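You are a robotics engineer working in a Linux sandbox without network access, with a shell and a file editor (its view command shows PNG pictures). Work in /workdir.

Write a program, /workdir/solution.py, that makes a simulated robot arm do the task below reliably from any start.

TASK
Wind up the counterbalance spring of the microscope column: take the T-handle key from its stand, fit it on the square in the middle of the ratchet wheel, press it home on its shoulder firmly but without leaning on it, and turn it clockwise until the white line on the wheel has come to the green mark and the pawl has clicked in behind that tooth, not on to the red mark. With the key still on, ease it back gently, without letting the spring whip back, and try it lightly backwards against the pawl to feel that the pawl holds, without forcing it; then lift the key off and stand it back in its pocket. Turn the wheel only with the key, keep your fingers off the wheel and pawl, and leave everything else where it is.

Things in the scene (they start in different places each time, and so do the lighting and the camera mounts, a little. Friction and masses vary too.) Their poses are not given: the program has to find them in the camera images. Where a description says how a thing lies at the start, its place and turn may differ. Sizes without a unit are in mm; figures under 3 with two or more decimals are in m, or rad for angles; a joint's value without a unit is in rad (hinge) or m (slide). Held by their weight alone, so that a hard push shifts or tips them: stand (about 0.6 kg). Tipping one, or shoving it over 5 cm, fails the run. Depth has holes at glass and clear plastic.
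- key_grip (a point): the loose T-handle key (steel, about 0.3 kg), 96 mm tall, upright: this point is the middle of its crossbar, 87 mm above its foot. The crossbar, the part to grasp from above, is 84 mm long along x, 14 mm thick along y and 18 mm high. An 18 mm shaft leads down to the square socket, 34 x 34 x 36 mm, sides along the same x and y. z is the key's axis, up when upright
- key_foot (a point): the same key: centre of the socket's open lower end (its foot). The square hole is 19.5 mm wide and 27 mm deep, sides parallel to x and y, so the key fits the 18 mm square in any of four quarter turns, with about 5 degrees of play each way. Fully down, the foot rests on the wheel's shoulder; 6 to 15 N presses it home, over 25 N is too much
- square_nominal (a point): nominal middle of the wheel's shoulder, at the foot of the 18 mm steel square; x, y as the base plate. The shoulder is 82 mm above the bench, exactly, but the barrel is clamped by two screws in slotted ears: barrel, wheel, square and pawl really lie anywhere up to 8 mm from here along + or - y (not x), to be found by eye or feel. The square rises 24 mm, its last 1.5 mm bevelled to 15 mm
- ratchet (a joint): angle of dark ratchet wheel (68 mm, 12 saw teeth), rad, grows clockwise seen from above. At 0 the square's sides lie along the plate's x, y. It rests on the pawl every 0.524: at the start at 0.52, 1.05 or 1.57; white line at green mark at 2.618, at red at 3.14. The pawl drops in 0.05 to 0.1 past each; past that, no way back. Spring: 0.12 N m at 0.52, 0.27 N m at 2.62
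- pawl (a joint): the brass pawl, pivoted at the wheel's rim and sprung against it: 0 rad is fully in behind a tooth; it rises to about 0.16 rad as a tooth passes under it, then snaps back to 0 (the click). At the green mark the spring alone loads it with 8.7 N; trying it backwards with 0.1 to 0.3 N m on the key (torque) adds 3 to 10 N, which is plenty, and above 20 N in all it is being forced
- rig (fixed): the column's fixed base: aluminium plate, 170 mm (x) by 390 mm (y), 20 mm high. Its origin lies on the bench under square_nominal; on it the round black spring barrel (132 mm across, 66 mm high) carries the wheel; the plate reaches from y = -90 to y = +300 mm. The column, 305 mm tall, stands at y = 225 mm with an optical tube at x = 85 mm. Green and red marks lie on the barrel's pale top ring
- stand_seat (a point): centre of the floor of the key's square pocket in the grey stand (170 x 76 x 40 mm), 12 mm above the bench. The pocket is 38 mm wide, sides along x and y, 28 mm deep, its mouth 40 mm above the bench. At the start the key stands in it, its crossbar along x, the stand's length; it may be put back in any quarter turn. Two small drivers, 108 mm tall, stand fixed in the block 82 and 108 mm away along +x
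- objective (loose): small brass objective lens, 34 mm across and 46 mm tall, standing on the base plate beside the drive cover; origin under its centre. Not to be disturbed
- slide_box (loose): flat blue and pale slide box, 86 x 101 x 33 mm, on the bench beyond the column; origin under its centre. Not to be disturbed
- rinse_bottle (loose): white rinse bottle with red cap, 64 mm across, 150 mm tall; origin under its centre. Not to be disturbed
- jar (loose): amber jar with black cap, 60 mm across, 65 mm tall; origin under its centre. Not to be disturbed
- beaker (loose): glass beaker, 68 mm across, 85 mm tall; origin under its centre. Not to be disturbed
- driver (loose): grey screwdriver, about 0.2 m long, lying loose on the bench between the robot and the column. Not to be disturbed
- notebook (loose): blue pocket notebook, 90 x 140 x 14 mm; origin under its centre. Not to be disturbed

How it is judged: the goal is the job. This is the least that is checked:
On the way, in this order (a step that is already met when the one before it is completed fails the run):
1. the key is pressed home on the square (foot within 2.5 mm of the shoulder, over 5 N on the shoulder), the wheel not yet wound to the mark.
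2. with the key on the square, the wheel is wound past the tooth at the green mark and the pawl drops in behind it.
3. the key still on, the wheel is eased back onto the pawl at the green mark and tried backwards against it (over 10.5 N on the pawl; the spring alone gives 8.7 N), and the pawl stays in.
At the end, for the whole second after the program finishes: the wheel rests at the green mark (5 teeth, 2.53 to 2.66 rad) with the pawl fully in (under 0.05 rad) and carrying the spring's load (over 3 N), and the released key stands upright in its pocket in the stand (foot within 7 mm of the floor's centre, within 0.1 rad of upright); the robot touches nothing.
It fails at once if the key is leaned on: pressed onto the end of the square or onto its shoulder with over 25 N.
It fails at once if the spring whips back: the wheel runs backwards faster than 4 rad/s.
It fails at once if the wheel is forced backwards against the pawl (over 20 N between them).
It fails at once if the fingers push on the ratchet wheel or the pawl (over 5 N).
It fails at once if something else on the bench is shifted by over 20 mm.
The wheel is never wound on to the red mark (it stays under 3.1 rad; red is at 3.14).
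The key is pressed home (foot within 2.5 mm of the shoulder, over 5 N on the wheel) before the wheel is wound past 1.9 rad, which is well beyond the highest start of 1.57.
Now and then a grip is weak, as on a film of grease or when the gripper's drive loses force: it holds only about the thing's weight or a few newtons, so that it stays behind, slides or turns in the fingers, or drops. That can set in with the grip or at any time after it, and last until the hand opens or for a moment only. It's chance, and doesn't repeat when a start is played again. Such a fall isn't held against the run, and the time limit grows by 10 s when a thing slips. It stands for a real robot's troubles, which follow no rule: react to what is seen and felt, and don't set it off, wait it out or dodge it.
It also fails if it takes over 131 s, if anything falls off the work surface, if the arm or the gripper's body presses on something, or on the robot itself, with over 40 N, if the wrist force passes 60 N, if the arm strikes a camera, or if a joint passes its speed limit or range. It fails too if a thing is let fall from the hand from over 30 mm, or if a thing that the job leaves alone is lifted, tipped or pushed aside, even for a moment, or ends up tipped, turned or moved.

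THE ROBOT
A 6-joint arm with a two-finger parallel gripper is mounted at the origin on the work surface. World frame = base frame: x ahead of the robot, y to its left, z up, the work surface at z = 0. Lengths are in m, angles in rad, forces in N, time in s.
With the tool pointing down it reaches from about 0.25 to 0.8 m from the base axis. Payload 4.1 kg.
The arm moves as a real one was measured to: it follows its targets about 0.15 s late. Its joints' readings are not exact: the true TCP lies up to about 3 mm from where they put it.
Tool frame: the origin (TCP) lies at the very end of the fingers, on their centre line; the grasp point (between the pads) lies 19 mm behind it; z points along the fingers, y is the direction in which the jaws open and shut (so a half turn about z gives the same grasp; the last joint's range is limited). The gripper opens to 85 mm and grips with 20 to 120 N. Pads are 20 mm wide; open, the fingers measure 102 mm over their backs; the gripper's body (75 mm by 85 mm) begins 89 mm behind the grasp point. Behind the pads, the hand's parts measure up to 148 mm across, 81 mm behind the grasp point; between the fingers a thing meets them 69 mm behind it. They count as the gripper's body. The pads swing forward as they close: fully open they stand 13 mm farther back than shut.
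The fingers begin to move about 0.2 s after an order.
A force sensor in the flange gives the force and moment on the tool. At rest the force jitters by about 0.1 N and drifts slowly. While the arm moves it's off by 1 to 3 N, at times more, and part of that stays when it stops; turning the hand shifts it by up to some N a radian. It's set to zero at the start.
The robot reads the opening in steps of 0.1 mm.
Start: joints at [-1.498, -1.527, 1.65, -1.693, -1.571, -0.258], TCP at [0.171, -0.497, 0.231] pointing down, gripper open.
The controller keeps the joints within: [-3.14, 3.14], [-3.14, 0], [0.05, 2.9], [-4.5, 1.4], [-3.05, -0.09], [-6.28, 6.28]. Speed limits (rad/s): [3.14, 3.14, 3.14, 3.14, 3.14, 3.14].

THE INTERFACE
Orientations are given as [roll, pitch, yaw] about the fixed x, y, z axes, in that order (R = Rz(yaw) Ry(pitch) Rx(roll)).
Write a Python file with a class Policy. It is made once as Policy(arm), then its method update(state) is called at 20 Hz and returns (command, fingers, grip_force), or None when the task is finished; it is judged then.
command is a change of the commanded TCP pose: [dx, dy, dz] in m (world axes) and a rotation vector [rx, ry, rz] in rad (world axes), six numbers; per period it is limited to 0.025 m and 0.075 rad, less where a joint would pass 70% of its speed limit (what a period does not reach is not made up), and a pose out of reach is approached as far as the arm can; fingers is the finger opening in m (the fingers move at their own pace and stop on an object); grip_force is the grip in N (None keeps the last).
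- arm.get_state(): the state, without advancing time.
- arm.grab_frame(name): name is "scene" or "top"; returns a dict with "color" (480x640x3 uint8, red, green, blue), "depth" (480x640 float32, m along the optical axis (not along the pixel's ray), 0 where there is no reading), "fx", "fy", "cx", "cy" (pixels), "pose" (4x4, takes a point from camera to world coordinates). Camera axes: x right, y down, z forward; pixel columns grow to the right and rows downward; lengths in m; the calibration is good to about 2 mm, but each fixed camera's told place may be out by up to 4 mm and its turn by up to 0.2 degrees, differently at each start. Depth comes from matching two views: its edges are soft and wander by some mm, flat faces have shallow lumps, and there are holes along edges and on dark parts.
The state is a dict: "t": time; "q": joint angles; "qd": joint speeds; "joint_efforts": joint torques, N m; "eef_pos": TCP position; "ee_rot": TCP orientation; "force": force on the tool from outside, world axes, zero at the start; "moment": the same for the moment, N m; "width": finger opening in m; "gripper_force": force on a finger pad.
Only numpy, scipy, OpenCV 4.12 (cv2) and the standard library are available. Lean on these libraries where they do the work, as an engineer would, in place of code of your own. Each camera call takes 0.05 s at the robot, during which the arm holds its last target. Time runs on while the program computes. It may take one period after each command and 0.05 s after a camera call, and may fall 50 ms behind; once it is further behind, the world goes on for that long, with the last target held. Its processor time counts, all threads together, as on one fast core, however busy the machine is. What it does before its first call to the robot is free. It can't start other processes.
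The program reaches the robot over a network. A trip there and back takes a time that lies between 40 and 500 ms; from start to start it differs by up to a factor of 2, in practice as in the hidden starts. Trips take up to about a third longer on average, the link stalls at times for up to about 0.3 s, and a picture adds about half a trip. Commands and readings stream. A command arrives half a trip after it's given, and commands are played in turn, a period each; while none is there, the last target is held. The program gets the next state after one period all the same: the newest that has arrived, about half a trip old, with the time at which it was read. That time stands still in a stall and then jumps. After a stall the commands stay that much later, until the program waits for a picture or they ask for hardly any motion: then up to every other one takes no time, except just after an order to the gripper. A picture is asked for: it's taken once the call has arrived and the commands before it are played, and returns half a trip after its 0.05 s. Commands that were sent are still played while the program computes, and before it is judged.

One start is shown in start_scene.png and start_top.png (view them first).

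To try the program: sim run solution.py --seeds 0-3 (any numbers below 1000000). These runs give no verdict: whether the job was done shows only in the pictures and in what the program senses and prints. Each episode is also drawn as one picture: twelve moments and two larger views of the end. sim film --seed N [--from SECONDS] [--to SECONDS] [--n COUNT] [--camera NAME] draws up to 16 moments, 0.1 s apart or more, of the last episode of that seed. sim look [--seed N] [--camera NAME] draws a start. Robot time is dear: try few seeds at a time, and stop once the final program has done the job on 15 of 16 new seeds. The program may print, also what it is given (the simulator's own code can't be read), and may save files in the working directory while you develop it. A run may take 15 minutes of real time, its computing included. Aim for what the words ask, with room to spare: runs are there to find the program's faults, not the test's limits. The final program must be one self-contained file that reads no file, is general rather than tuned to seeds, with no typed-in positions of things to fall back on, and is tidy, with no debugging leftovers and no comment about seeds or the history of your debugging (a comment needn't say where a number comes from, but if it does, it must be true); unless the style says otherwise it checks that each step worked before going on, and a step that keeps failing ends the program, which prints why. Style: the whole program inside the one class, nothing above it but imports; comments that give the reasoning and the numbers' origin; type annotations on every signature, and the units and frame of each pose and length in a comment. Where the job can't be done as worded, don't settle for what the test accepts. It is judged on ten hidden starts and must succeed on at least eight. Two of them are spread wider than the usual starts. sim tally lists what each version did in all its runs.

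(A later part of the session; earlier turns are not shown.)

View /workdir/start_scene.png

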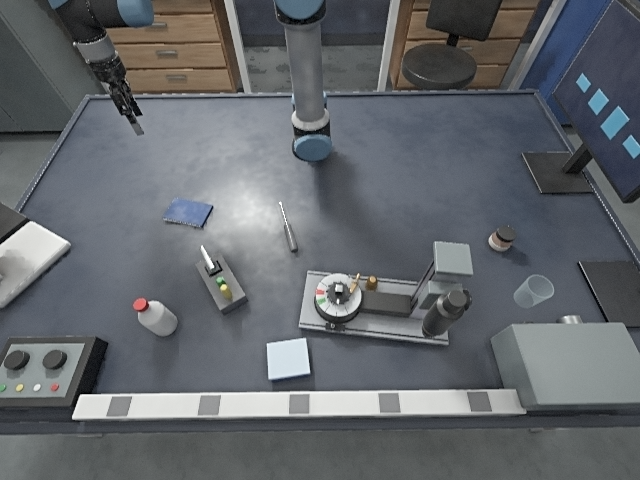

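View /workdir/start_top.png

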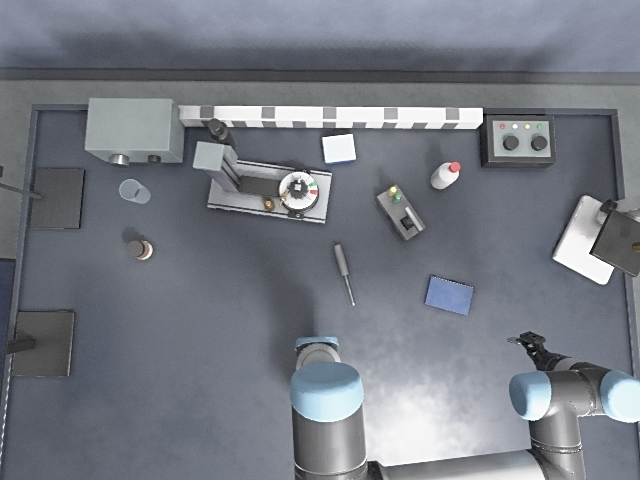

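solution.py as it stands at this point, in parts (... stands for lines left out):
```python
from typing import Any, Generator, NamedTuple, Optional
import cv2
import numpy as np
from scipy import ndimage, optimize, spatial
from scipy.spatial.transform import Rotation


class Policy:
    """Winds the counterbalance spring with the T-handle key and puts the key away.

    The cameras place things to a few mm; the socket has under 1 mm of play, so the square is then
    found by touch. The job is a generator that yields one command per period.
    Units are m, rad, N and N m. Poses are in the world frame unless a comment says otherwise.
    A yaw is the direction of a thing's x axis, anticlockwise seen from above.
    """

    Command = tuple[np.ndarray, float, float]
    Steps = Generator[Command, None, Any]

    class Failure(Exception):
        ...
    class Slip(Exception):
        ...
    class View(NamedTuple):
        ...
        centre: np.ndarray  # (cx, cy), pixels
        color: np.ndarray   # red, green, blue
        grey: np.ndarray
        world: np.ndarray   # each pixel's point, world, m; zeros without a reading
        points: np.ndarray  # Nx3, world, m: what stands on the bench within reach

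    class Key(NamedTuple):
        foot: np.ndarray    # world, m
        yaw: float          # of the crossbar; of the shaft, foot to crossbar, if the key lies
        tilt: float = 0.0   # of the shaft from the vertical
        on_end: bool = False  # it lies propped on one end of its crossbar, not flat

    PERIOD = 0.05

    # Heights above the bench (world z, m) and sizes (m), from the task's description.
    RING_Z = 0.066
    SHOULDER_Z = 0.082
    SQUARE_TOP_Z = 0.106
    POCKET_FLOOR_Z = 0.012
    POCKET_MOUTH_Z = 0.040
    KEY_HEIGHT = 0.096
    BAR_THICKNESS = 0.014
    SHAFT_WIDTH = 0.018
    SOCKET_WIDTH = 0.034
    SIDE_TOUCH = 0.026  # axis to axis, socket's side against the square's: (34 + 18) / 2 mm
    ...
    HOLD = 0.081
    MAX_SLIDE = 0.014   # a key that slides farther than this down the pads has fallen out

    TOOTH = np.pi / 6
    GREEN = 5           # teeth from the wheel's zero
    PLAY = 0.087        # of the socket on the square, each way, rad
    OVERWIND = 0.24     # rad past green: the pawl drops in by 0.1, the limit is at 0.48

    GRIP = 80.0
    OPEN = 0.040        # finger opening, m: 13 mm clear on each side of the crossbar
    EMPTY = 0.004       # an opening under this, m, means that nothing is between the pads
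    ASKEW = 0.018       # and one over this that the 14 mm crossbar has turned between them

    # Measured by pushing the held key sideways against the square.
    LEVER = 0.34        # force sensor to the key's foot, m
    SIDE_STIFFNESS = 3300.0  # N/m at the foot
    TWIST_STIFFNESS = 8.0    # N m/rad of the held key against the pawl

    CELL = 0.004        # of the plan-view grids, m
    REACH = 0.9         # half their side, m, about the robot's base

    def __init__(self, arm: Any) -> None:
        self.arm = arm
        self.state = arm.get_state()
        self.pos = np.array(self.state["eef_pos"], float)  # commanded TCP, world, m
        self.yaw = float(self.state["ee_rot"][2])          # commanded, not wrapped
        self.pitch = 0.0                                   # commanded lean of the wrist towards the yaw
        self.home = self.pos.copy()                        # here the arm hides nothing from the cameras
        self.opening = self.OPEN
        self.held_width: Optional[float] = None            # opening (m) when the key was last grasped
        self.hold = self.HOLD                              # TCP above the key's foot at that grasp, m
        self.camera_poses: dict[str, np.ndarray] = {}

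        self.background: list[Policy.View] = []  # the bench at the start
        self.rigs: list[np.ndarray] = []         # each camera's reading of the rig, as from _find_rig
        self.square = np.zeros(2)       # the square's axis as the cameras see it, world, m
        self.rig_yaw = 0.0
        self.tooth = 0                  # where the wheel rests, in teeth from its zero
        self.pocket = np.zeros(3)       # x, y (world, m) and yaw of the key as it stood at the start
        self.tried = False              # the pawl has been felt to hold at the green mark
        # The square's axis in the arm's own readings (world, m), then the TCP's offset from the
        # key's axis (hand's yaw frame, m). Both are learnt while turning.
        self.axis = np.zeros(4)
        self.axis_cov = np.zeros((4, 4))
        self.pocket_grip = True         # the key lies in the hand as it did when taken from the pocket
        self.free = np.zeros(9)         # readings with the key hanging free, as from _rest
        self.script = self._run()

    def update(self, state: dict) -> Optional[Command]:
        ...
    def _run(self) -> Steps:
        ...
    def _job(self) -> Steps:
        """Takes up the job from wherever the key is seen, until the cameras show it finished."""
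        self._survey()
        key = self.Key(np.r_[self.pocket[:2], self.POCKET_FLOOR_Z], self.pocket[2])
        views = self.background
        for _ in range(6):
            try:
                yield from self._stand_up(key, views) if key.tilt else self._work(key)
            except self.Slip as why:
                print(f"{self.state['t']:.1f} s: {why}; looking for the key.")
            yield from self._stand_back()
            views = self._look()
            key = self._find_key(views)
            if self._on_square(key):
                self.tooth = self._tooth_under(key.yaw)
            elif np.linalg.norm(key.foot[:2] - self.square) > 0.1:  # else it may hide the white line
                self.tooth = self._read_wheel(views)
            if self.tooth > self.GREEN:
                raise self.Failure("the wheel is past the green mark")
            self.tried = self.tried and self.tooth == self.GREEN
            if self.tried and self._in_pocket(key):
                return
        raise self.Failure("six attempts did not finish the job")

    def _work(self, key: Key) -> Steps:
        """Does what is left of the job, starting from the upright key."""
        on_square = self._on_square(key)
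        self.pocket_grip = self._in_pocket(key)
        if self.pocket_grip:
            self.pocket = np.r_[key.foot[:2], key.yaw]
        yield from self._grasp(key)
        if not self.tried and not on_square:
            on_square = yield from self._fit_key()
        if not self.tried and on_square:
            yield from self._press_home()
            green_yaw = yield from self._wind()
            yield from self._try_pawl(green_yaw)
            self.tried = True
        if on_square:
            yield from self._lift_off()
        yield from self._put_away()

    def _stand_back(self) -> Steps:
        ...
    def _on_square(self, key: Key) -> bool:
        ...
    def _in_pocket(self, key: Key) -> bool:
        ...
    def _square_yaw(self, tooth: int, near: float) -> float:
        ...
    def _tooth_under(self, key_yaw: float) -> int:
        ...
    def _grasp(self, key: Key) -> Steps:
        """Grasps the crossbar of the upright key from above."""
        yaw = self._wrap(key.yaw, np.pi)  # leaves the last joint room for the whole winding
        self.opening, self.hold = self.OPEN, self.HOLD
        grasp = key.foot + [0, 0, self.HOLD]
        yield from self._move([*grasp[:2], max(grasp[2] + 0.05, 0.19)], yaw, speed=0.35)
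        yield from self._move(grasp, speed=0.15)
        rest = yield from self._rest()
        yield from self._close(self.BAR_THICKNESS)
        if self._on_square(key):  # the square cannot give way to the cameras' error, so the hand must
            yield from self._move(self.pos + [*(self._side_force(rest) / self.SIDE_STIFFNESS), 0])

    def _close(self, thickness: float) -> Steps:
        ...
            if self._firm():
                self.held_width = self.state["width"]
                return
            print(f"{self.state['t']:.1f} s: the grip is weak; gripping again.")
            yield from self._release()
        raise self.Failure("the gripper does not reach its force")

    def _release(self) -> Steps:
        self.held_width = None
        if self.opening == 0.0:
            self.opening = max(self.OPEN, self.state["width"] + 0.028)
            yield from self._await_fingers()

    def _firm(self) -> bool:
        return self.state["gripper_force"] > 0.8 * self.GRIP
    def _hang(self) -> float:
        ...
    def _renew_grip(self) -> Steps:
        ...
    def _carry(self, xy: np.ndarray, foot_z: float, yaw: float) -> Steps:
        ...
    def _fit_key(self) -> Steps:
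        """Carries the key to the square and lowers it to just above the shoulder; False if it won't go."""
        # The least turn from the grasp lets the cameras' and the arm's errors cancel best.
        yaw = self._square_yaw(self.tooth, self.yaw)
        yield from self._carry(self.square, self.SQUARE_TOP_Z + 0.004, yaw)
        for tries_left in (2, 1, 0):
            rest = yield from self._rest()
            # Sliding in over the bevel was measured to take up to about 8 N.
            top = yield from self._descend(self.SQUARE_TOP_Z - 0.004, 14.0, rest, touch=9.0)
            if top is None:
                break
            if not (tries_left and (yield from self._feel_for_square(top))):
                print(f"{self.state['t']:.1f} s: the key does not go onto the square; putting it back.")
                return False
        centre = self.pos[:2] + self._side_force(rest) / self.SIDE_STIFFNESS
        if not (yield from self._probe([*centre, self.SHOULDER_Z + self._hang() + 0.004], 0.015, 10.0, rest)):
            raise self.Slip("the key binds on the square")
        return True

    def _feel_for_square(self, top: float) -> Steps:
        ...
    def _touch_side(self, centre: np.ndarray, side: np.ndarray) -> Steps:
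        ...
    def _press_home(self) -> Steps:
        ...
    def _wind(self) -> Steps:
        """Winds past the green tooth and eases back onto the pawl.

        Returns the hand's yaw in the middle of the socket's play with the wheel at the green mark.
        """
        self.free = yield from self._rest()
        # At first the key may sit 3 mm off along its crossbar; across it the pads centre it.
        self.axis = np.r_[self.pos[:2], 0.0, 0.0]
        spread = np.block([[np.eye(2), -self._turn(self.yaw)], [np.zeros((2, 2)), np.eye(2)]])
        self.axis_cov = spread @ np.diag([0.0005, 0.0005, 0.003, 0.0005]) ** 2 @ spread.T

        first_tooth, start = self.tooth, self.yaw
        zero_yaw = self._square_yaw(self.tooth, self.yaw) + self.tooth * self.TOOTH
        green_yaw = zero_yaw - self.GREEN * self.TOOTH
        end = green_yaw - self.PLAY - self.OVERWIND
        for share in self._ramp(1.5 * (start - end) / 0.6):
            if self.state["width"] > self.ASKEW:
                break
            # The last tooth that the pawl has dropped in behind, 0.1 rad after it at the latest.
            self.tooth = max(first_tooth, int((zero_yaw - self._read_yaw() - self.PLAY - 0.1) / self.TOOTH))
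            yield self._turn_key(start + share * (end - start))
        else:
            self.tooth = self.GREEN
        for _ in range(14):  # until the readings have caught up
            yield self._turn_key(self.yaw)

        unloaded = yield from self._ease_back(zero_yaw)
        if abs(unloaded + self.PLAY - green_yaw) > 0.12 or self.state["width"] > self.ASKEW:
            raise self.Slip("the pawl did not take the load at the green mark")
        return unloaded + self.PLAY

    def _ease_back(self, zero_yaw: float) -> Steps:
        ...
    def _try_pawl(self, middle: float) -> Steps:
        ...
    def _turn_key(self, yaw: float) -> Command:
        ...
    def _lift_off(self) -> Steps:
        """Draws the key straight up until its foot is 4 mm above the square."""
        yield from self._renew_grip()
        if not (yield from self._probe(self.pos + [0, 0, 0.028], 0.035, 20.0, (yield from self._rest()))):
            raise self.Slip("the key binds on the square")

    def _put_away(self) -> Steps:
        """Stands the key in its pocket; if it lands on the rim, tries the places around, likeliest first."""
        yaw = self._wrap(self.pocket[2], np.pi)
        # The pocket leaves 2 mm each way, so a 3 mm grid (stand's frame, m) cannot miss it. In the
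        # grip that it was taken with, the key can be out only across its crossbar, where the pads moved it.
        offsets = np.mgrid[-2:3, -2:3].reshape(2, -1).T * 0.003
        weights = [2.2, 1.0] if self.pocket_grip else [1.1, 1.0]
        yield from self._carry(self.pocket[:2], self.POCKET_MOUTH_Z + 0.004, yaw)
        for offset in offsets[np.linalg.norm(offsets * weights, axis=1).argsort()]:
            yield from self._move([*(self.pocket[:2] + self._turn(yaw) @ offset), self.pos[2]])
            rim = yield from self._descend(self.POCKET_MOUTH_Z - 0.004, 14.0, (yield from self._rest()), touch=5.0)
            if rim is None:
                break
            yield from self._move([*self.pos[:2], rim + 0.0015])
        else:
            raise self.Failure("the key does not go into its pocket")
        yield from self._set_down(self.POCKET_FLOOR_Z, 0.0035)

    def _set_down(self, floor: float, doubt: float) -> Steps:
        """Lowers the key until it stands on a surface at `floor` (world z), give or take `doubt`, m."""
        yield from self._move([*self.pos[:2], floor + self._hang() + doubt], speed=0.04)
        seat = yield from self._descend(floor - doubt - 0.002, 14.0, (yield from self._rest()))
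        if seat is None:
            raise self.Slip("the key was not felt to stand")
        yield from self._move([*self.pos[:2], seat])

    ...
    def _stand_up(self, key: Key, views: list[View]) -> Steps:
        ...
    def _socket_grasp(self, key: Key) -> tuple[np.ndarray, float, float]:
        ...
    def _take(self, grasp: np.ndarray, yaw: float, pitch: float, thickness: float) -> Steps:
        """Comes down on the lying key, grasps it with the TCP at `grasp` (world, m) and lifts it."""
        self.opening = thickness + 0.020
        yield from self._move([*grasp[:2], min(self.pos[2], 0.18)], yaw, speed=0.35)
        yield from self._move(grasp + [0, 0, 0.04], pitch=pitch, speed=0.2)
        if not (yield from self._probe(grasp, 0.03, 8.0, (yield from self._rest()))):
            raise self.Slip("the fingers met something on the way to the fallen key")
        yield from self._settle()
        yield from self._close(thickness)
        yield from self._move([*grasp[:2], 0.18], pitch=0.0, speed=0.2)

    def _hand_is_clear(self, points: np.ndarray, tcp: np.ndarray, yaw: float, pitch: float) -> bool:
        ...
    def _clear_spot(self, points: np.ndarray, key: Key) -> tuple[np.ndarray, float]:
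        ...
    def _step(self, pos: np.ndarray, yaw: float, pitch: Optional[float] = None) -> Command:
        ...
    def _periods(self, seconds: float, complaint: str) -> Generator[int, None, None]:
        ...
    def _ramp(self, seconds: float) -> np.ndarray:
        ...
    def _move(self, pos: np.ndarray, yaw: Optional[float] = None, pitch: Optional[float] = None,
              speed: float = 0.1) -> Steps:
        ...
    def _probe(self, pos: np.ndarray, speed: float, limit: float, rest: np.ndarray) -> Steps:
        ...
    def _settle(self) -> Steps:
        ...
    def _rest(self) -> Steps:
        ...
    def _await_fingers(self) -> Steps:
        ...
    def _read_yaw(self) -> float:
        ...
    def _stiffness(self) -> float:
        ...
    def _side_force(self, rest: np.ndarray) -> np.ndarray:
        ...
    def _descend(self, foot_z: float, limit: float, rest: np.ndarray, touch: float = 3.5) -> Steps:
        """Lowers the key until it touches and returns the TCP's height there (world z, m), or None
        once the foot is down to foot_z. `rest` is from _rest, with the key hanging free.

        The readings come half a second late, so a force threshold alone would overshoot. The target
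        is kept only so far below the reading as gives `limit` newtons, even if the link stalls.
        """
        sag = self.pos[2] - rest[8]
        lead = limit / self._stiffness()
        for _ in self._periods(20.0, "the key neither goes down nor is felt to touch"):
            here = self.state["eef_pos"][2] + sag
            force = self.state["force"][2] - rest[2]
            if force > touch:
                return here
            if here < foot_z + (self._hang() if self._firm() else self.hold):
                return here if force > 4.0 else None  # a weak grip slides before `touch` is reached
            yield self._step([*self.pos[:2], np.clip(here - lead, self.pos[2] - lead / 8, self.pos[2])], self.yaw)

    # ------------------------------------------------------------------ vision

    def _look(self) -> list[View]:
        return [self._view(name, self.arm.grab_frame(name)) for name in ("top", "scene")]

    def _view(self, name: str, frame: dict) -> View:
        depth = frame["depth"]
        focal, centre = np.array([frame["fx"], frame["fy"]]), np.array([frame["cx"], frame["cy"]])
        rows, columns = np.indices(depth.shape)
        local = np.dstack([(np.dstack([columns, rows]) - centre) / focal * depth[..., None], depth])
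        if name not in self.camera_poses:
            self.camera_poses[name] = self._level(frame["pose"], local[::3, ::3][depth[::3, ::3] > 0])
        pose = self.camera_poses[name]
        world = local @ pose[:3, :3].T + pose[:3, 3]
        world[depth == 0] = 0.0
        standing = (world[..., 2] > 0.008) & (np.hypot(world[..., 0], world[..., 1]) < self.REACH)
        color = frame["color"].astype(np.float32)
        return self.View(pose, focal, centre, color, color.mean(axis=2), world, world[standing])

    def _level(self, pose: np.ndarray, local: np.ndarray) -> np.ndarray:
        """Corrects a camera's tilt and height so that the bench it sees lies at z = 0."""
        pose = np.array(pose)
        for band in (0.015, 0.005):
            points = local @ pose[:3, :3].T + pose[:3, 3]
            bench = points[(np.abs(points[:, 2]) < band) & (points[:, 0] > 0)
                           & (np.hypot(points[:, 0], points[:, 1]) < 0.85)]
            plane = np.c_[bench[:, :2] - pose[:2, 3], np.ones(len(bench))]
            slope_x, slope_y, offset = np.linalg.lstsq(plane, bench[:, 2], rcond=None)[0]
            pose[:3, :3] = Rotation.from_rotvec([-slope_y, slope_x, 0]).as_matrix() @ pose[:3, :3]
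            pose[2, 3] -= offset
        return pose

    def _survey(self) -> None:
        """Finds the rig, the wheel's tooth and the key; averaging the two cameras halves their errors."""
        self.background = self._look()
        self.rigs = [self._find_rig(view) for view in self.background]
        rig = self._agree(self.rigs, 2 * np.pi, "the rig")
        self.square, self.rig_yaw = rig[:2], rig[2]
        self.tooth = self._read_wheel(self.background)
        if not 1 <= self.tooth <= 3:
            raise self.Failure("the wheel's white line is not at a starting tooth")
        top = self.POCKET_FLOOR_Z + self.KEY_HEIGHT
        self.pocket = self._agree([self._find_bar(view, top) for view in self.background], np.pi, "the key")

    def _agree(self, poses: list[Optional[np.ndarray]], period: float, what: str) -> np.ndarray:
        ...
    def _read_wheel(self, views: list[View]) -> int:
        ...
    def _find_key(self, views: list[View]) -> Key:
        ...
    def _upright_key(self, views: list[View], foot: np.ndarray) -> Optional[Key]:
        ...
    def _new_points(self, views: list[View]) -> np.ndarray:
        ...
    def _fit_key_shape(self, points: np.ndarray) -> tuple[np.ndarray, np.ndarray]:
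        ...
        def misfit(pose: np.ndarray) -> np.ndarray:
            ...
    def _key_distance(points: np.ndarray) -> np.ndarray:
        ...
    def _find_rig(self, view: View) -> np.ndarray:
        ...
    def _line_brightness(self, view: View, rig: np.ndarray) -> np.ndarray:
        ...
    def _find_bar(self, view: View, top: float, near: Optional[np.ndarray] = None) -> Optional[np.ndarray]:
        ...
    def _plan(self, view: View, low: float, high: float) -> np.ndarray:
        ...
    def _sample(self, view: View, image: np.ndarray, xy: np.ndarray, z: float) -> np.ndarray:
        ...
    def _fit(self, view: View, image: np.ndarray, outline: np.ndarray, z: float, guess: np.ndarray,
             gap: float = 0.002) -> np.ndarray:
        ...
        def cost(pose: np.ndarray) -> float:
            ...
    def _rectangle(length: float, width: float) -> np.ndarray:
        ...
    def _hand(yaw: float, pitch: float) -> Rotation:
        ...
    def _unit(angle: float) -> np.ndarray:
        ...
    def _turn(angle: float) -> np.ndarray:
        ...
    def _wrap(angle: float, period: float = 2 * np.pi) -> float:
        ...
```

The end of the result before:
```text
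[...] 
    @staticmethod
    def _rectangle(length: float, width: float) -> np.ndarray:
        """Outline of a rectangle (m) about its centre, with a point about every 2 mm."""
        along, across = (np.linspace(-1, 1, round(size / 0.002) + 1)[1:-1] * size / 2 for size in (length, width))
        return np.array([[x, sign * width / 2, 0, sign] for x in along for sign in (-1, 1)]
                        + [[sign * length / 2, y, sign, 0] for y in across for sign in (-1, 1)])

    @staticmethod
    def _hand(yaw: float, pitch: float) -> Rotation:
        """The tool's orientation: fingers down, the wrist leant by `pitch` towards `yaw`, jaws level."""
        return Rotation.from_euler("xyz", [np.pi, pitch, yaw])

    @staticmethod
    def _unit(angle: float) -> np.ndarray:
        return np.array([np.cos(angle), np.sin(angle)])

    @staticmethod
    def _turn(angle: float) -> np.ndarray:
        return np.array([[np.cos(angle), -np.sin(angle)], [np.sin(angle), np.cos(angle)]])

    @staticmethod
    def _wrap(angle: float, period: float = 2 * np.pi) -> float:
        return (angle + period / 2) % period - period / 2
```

```bash
cd /workdir; python3 - <<'E'
s=open('solution.py').read()
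def rep(a,b):
    global s
    assert s.count(a)==1,(a,s.count(a)); s=s.replace(a,b)
rep("        sag = self.pos[2] - rest[8]\n","        # The key's weight makes the arm sag by about 0.3 mm; much more would be a stale reading.\n        sag = np.clip(self.pos[2] - rest[8], 0.0, 0.0005)\n")
rep("        return unloaded + self.PLAY\n","        return min(unloaded + self.PLAY, green_yaw + 0.015)  # a stall of the link makes `unloaded` late\n")
rep('''            green_yaw = yield from self._wind()
            yield from self._try_pawl(green_yaw)''','''            middle = yield from self._wind()
            yield from self._try_pawl(middle)''')
rep('''    The cameras place things to a few mm; the socket has under 1 mm of play, so the square is then
    found by touch. The job is a generator that yields one command per period.
''','''    The cameras place things to a few mm. Where that is not enough for the square's bevel to guide
    the socket, the square is found by touch. After any slip the key is looked for afresh and the
    job taken up from there. The job is a generator that yields one command per period.

''')
rep("so a 3 mm grid (stand's frame, m) cannot miss it. In the\n        # grip that it was taken with, the key can be out only across its crossbar, where the pads moved it.","so a 3 mm grid (stand's frame, m) has no gaps. In the\n        # grip it was taken with, the key is mostly out across its crossbar, the way the pads moved it.")
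rep("averaging the two cameras halves their errors","averaging the two cameras lessens their errors")
rep("    # Measured by pushing the held key sideways against the square.","    # Measured by pushing the held key sideways against the square, and backwards against the pawl.")
rep("# N m/rad of the held key against the pawl","# N m/rad")
rep("    LEVER = 0.34        #","    LEVER = 0.34             #")
rep("yaw of the key as it stood at the start","yaw of the key as it stood in the pocket")
rep("    PERIOD = 0.05\n","    PERIOD = 0.05  # s\n")
rep("    GRIP = 80.0\n","    GRIP = 80.0         # N; across the 20 mm pads it holds 1.6 N m, six times the spring\n")
rep('''        foot: np.ndarray    # world, m
        yaw: float          # of''','''        foot: np.ndarray      # world, m
        yaw: float            # of''')
rep("0.0   # of the shaft","0.0     # of the shaft")
rep("                yield from self._stand_up(key, views) if key.tilt else self._work(key)","                yield from (self._stand_up(key, views) if key.tilt else self._work(key))")
rep("    def _release(self) -> Steps:\n",'    def _release(self) -> Steps:\n        """Opens the fingers, if they are shut, to 14 mm or more on each side of what they hold."""\n')
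rep('''    def _view(self, name: str, frame: dict) -> View:
''','''    def _view(self, name: str, frame: dict) -> View:
        """Turns a camera's frame into points in the world."""
''')
rep('''so that the bench it sees lies at z = 0."""''','''so that the bench lies at z = 0.

        `pose` takes camera to world and `local` holds the points seen, in the camera's frame, m.
        """''')
rep("        if not (yield from self._probe(self.pos + [0, 0, 0.028], 0.035, 20.0, (yield from self._rest()))):","        rest = yield from self._rest()\n        if not (yield from self._probe(self.pos + [0, 0, 0.028], 0.035, 20.0, rest)):")
rep("        if not (yield from self._probe(grasp, 0.03, 8.0, (yield from self._rest()))):","        rest = yield from self._rest()\n        if not (yield from self._probe(grasp, 0.03, 8.0, rest)):")
rep("            rim = yield from self._descend(self.POCKET_MOUTH_Z - 0.004, 14.0, (yield from self._rest()), touch=5.0)","            rest = yield from self._rest()\n            rim = yield from self._descend(self.POCKET_MOUTH_Z - 0.004, 14.0, rest, touch=5.0)")
rep("        seat = yield from self._descend(floor - doubt - 0.002, 14.0, (yield from self._rest()))","        rest = yield from self._rest()\n        seat = yield from self._descend(floor - doubt - 0.002, 14.0, rest)")
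rep("to 14 mm or more on each side of what they hold","to about 10 mm clear on each side of what they hold")
open('solution.py','w').write(s)
E
sim run solution.py --seeds 200-207 | grep -v -E "drawn|printed"
```

```text
seed 200: ran (53.23 s, 0.08 s of it while the program computed)
  peaks (forces smoothed over 0.04 s; joint_speed as a share of its limit): {'wrist_N': 11.09, 'joint_speed': 0.27}
    Done: the wheel rests at the green mark and the key is back in its pocket.
seed 201: ran (57.16 s, 0.1 s of it while the program computed)
  peaks (forces smoothed over 0.04 s; joint_speed as a share of its limit): {'wrist_N': 13.47, 'joint_speed': 0.43}
    Done: the wheel rests at the green mark and the key is back in its pocket.
seed 202: ran (66.88 s, 0.09 s of it while the program computed)
  peaks (forces smoothed over 0.04 s; joint_speed as a share of its limit): {'wrist_N': 10.85, 'joint_speed': 0.47}
    Done: the wheel rests at the green mark and the key is back in its pocket.
seed 203: ran (57.75 s, 0.09 s of it while the program computed)
  peaks (forces smoothed over 0.04 s; joint_speed as a share of its limit): {'wrist_N': 12.4, 'joint_speed': 0.49}
    Done: the wheel rests at the green mark and the key is back in its pocket.
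seed 204: ran (59.04 s, 0.06 s of it while the program computed)
  peaks (forces smoothed over 0.04 s; joint_speed as a share of its limit): {'wrist_N': 10.47, 'joint_speed': 0.48}
    Done: the wheel rests at the green mark and the key is back in its pocket.
seed 205: ran (59.95 s, 0.07 s of it while the program computed)
  peaks (forces smoothed over 0.04 s; joint_speed as a share of its limit): {'wrist_N': 13.37, 'joint_speed': 0.49}
    Done: the wheel rests at the green mark and the key is back in its pocket.
seed 206: ran (72.3 s, 0.07 s of it while the program computed)
  peaks (forces smoothed over 0.04 s; joint_speed as a share of its limit): {'wrist_N': 14.09, 'joint_speed': 0.49}
    Done: the wheel rests at the green mark and the key is back in its pocket.
seed 207: ran (66.53 s, 0.08 s of it while the program computed)
  peaks (forces smoothed over 0.04 s; joint_speed as a share of its limit): {'wrist_N': 12.46, 'joint_speed': 0.38}
    Done: the wheel rests at the green mark and the key is back in its pocket.
8 run
```

```bash
cd /workdir; sim run solution.py --seeds 208-215 | grep -v -E "printed"; sim tally | tail -14
```

```text
seed 208: ran (72.68 s, 0.1 s of it while the program computed)
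  peaks (forces smoothed over 0.04 s; joint_speed as a share of its limit): {'wrist_N': 12.35, 'joint_speed': 0.44}
    Done: the wheel rests at the green mark and the key is back in its pocket.
seed 209: ran (59.88 s, 0.1 s of it while the program computed)
  peaks (forces smoothed over 0.04 s; joint_speed as a share of its limit): {'wrist_N': 11.59, 'joint_speed': 0.44}
    Done: the wheel rests at the green mark and the key is back in its pocket.
seed 210: ran (60.83 s, 0.09 s of it while the program computed)
  peaks (forces smoothed over 0.04 s; joint_speed as a share of its limit): {'wrist_N': 13.03, 'joint_speed': 0.47}
    Done: the wheel rests at the green mark and the key is back in its pocket.
seed 211: ran (54.22 s, 0.08 s of it while the program computed)
  peaks (forces smoothed over 0.04 s; joint_speed as a share of its limit): {'wrist_N': 12.92, 'joint_speed': 0.34}
    Done: the wheel rests at the green mark and the key is back in its pocket.
seed 212: ran (66.41 s, 0.07 s of it while the program computed)
  peaks (forces smoothed over 0.04 s; joint_speed as a share of its limit): {'wrist_N': 10.6, 'joint_speed': 0.45}
    Done: the wheel rests at the green mark and the key is back in its pocket.
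seed 213: ran (77.93 s, 0.06 s of it while the program computed)
  peaks (forces smoothed over 0.04 s; joint_speed as a share of its limit): {'wrist_N': 10.59, 'joint_speed': 0.42}
    Done: the wheel rests at the green mark and the key is back in its pocket.
seed 214: ran (56.46 s, 0.08 s of it while the program computed)
  peaks (forces smoothed over 0.04 s; joint_speed as a share of its limit): {'wrist_N': 11.81, 'joint_speed': 0.48}
    Done: the wheel rests at the green mark and the key is back in its pocket.
seed 215: ran (75.59 s, 0.08 s of it while the program computed)
  peaks (forces smoothed over 0.04 s; joint_speed as a share of its limit): {'wrist_N': 12.41, 'joint_speed': 0.46}
    30.9 s: the grip has given; gripping again.
    Done: the wheel rests at the green mark and the key is back in its pocket.
seed 208 drawn, picture: /workdir/pics/film_89_208.png
seed 209 drawn, picture: /workdir/pics/film_89_209.png
seed 210 drawn, picture: /workdir/pics/film_89_210.png
seed 211 drawn, picture: /workdir/pics/film_89_211.png
seed 212 drawn, picture: /workdir/pics/film_89_212.png
seed 213 drawn, picture: /workdir/pics/film_89_213.png
seed 214 drawn, picture: /workdir/pics/film_89_214.png
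seed 215 drawn, picture: /workdir/pics/film_89_215.png
8 run
versions 1-11: 33 runs
version 12, dev/run15.py: 1 runs, on seeds 15; peak wrist force 18 N, highest fall 93 mm, largest shift of a thing to be left alone 0 mm
version 13, dev/run18.py: 1 runs, on seeds 18; peak wrist force 7 N, highest fall 46 mm, largest shift of a thing to be left alone 22 mm
version 14, dev/run.py: 30 runs, on seeds 100-129; peak wrist force 0 N, highest fall 0 mm, largest shift of a thing to be left alone 0 mm
version 15, dev/run18.py: 1 runs, on seeds 18; peak wrist force 11 N, highest fall 38 mm, largest shift of a thing to be left alone 2 mm
version 16, dev/run21.py: 1 runs, on seeds 21; peak wrist force 12 N, highest fall 0 mm, largest shift of a thing to be left alone 0 mm
version 17, dev/run.py: 1 runs, on seeds 20; peak wrist force 17 N, highest fall 0 mm, largest shift of a thing to be left alone 0 mm
version 18, dev/run23.py: 1 runs, on seeds 23; peak wrist force 9 N, highest fall 105 mm, largest shift of a thing to be left alone 0 mm
version 19, dev/run22.py: 1 runs, on seeds 22; peak wrist force 13 N, highest fall 0 mm, largest shift of a thing to be left alone 0 mm
version 20, dev/run23.py: 1 runs, on seeds 23; peak wrist force 12 N, highest fall 101 mm, largest shift of a thing to be left alone 0 mm
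version 21, dev/run18.py: 1 runs, on seeds 18; peak wrist force 12 N, highest fall 46 mm, largest shift of a thing to be left alone 22 mm
version 22, dev/run16.py: 1 runs, on seeds 16; peak wrist force 18 N, highest fall 34 mm, largest shift of a thing to be left alone 0 mm
version 23, solution.py as it stands: 16 runs, on seeds 200-215; peak wrist force 14 N, highest fall 1 mm, largest shift of a thing to be left alone 0 mm
```

```bash
cd /workdir; python3 - <<'E'
import cv2,glob,numpy as np
ims=[]
for s in range(200,216):
    im=cv2.imread(glob.glob(f'pics/film_*_{s}.png')[0]); c=cv2.resize(im[675+205:675+345,600+110:600+400],None,fx=1.7,fy=1.7,interpolation=cv2.INTER_CUBIC)
    cv2.putText(c,str(s),(4,16),0,.55,(0,255,255),1); ims.append(c)
cv2.imwrite('dev/a.png',np.vstack([np.hstack(ims[i:i+4]) for i in range(0,16,4)]))
E
grep -n -i -E "dbg|seed" solution.py; wc -l solution.py
```

View /workdir/dev/a.png

```text
907 solution.py
```

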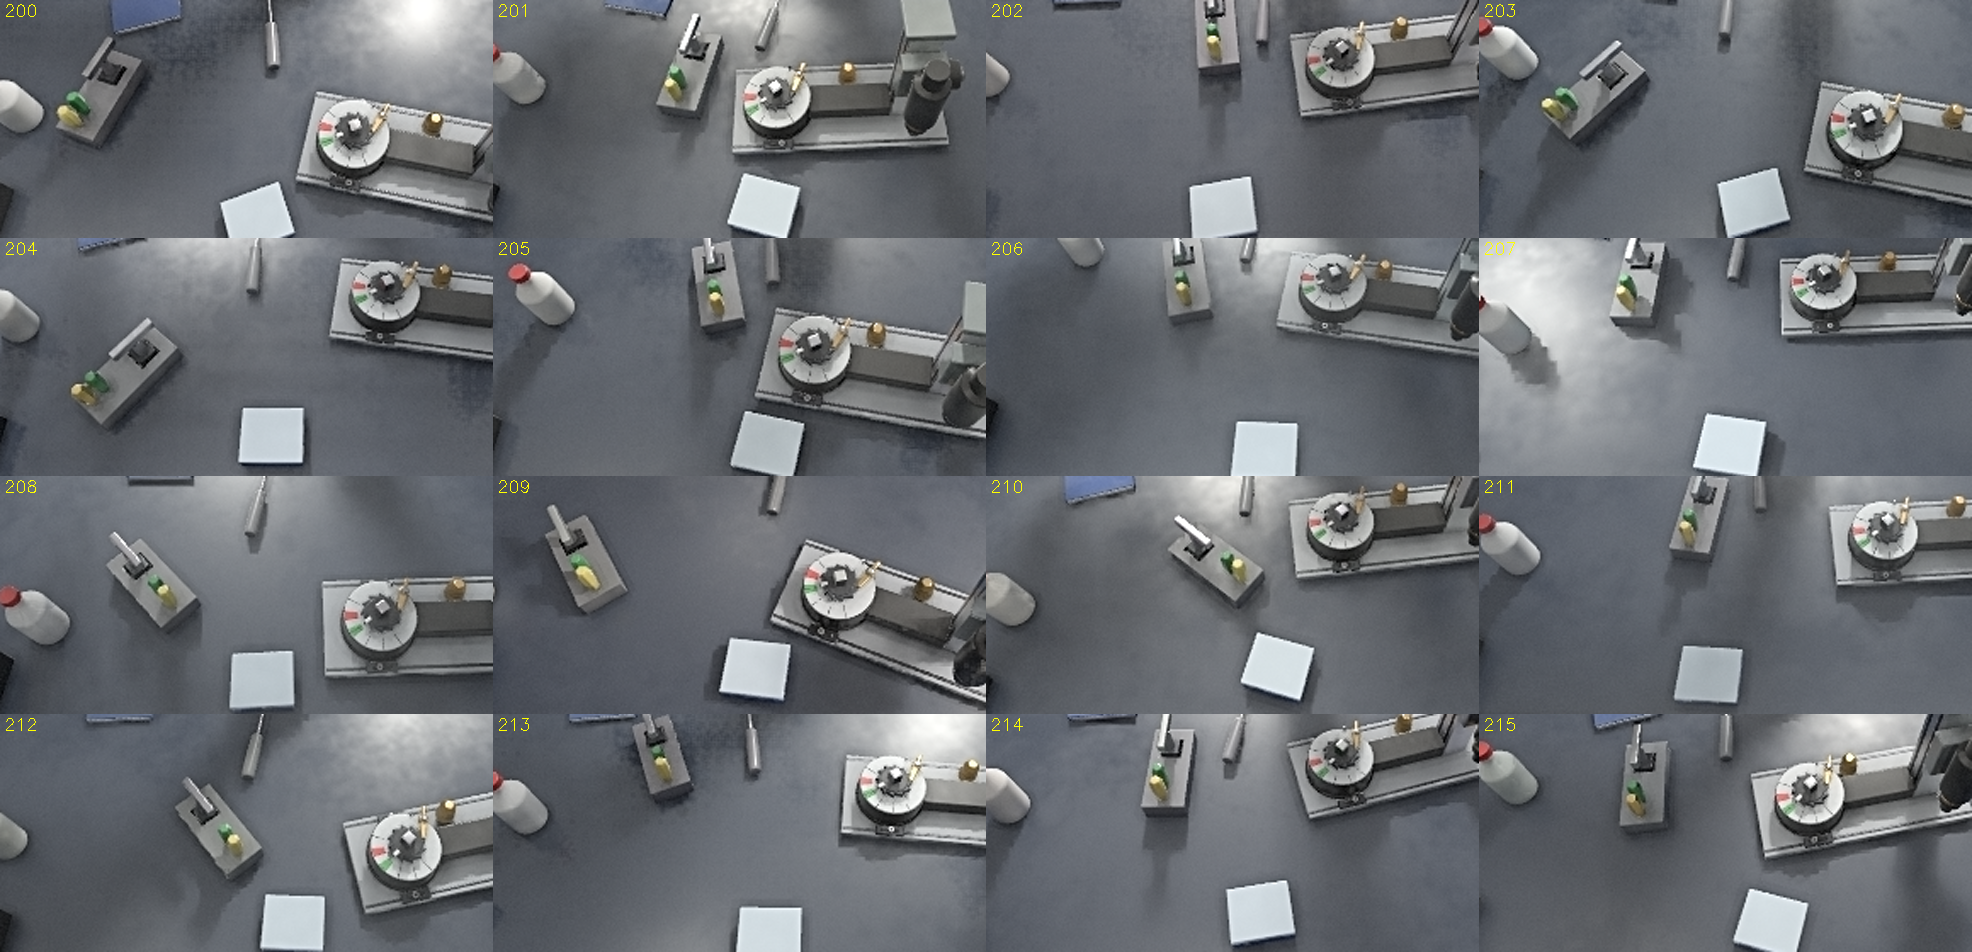

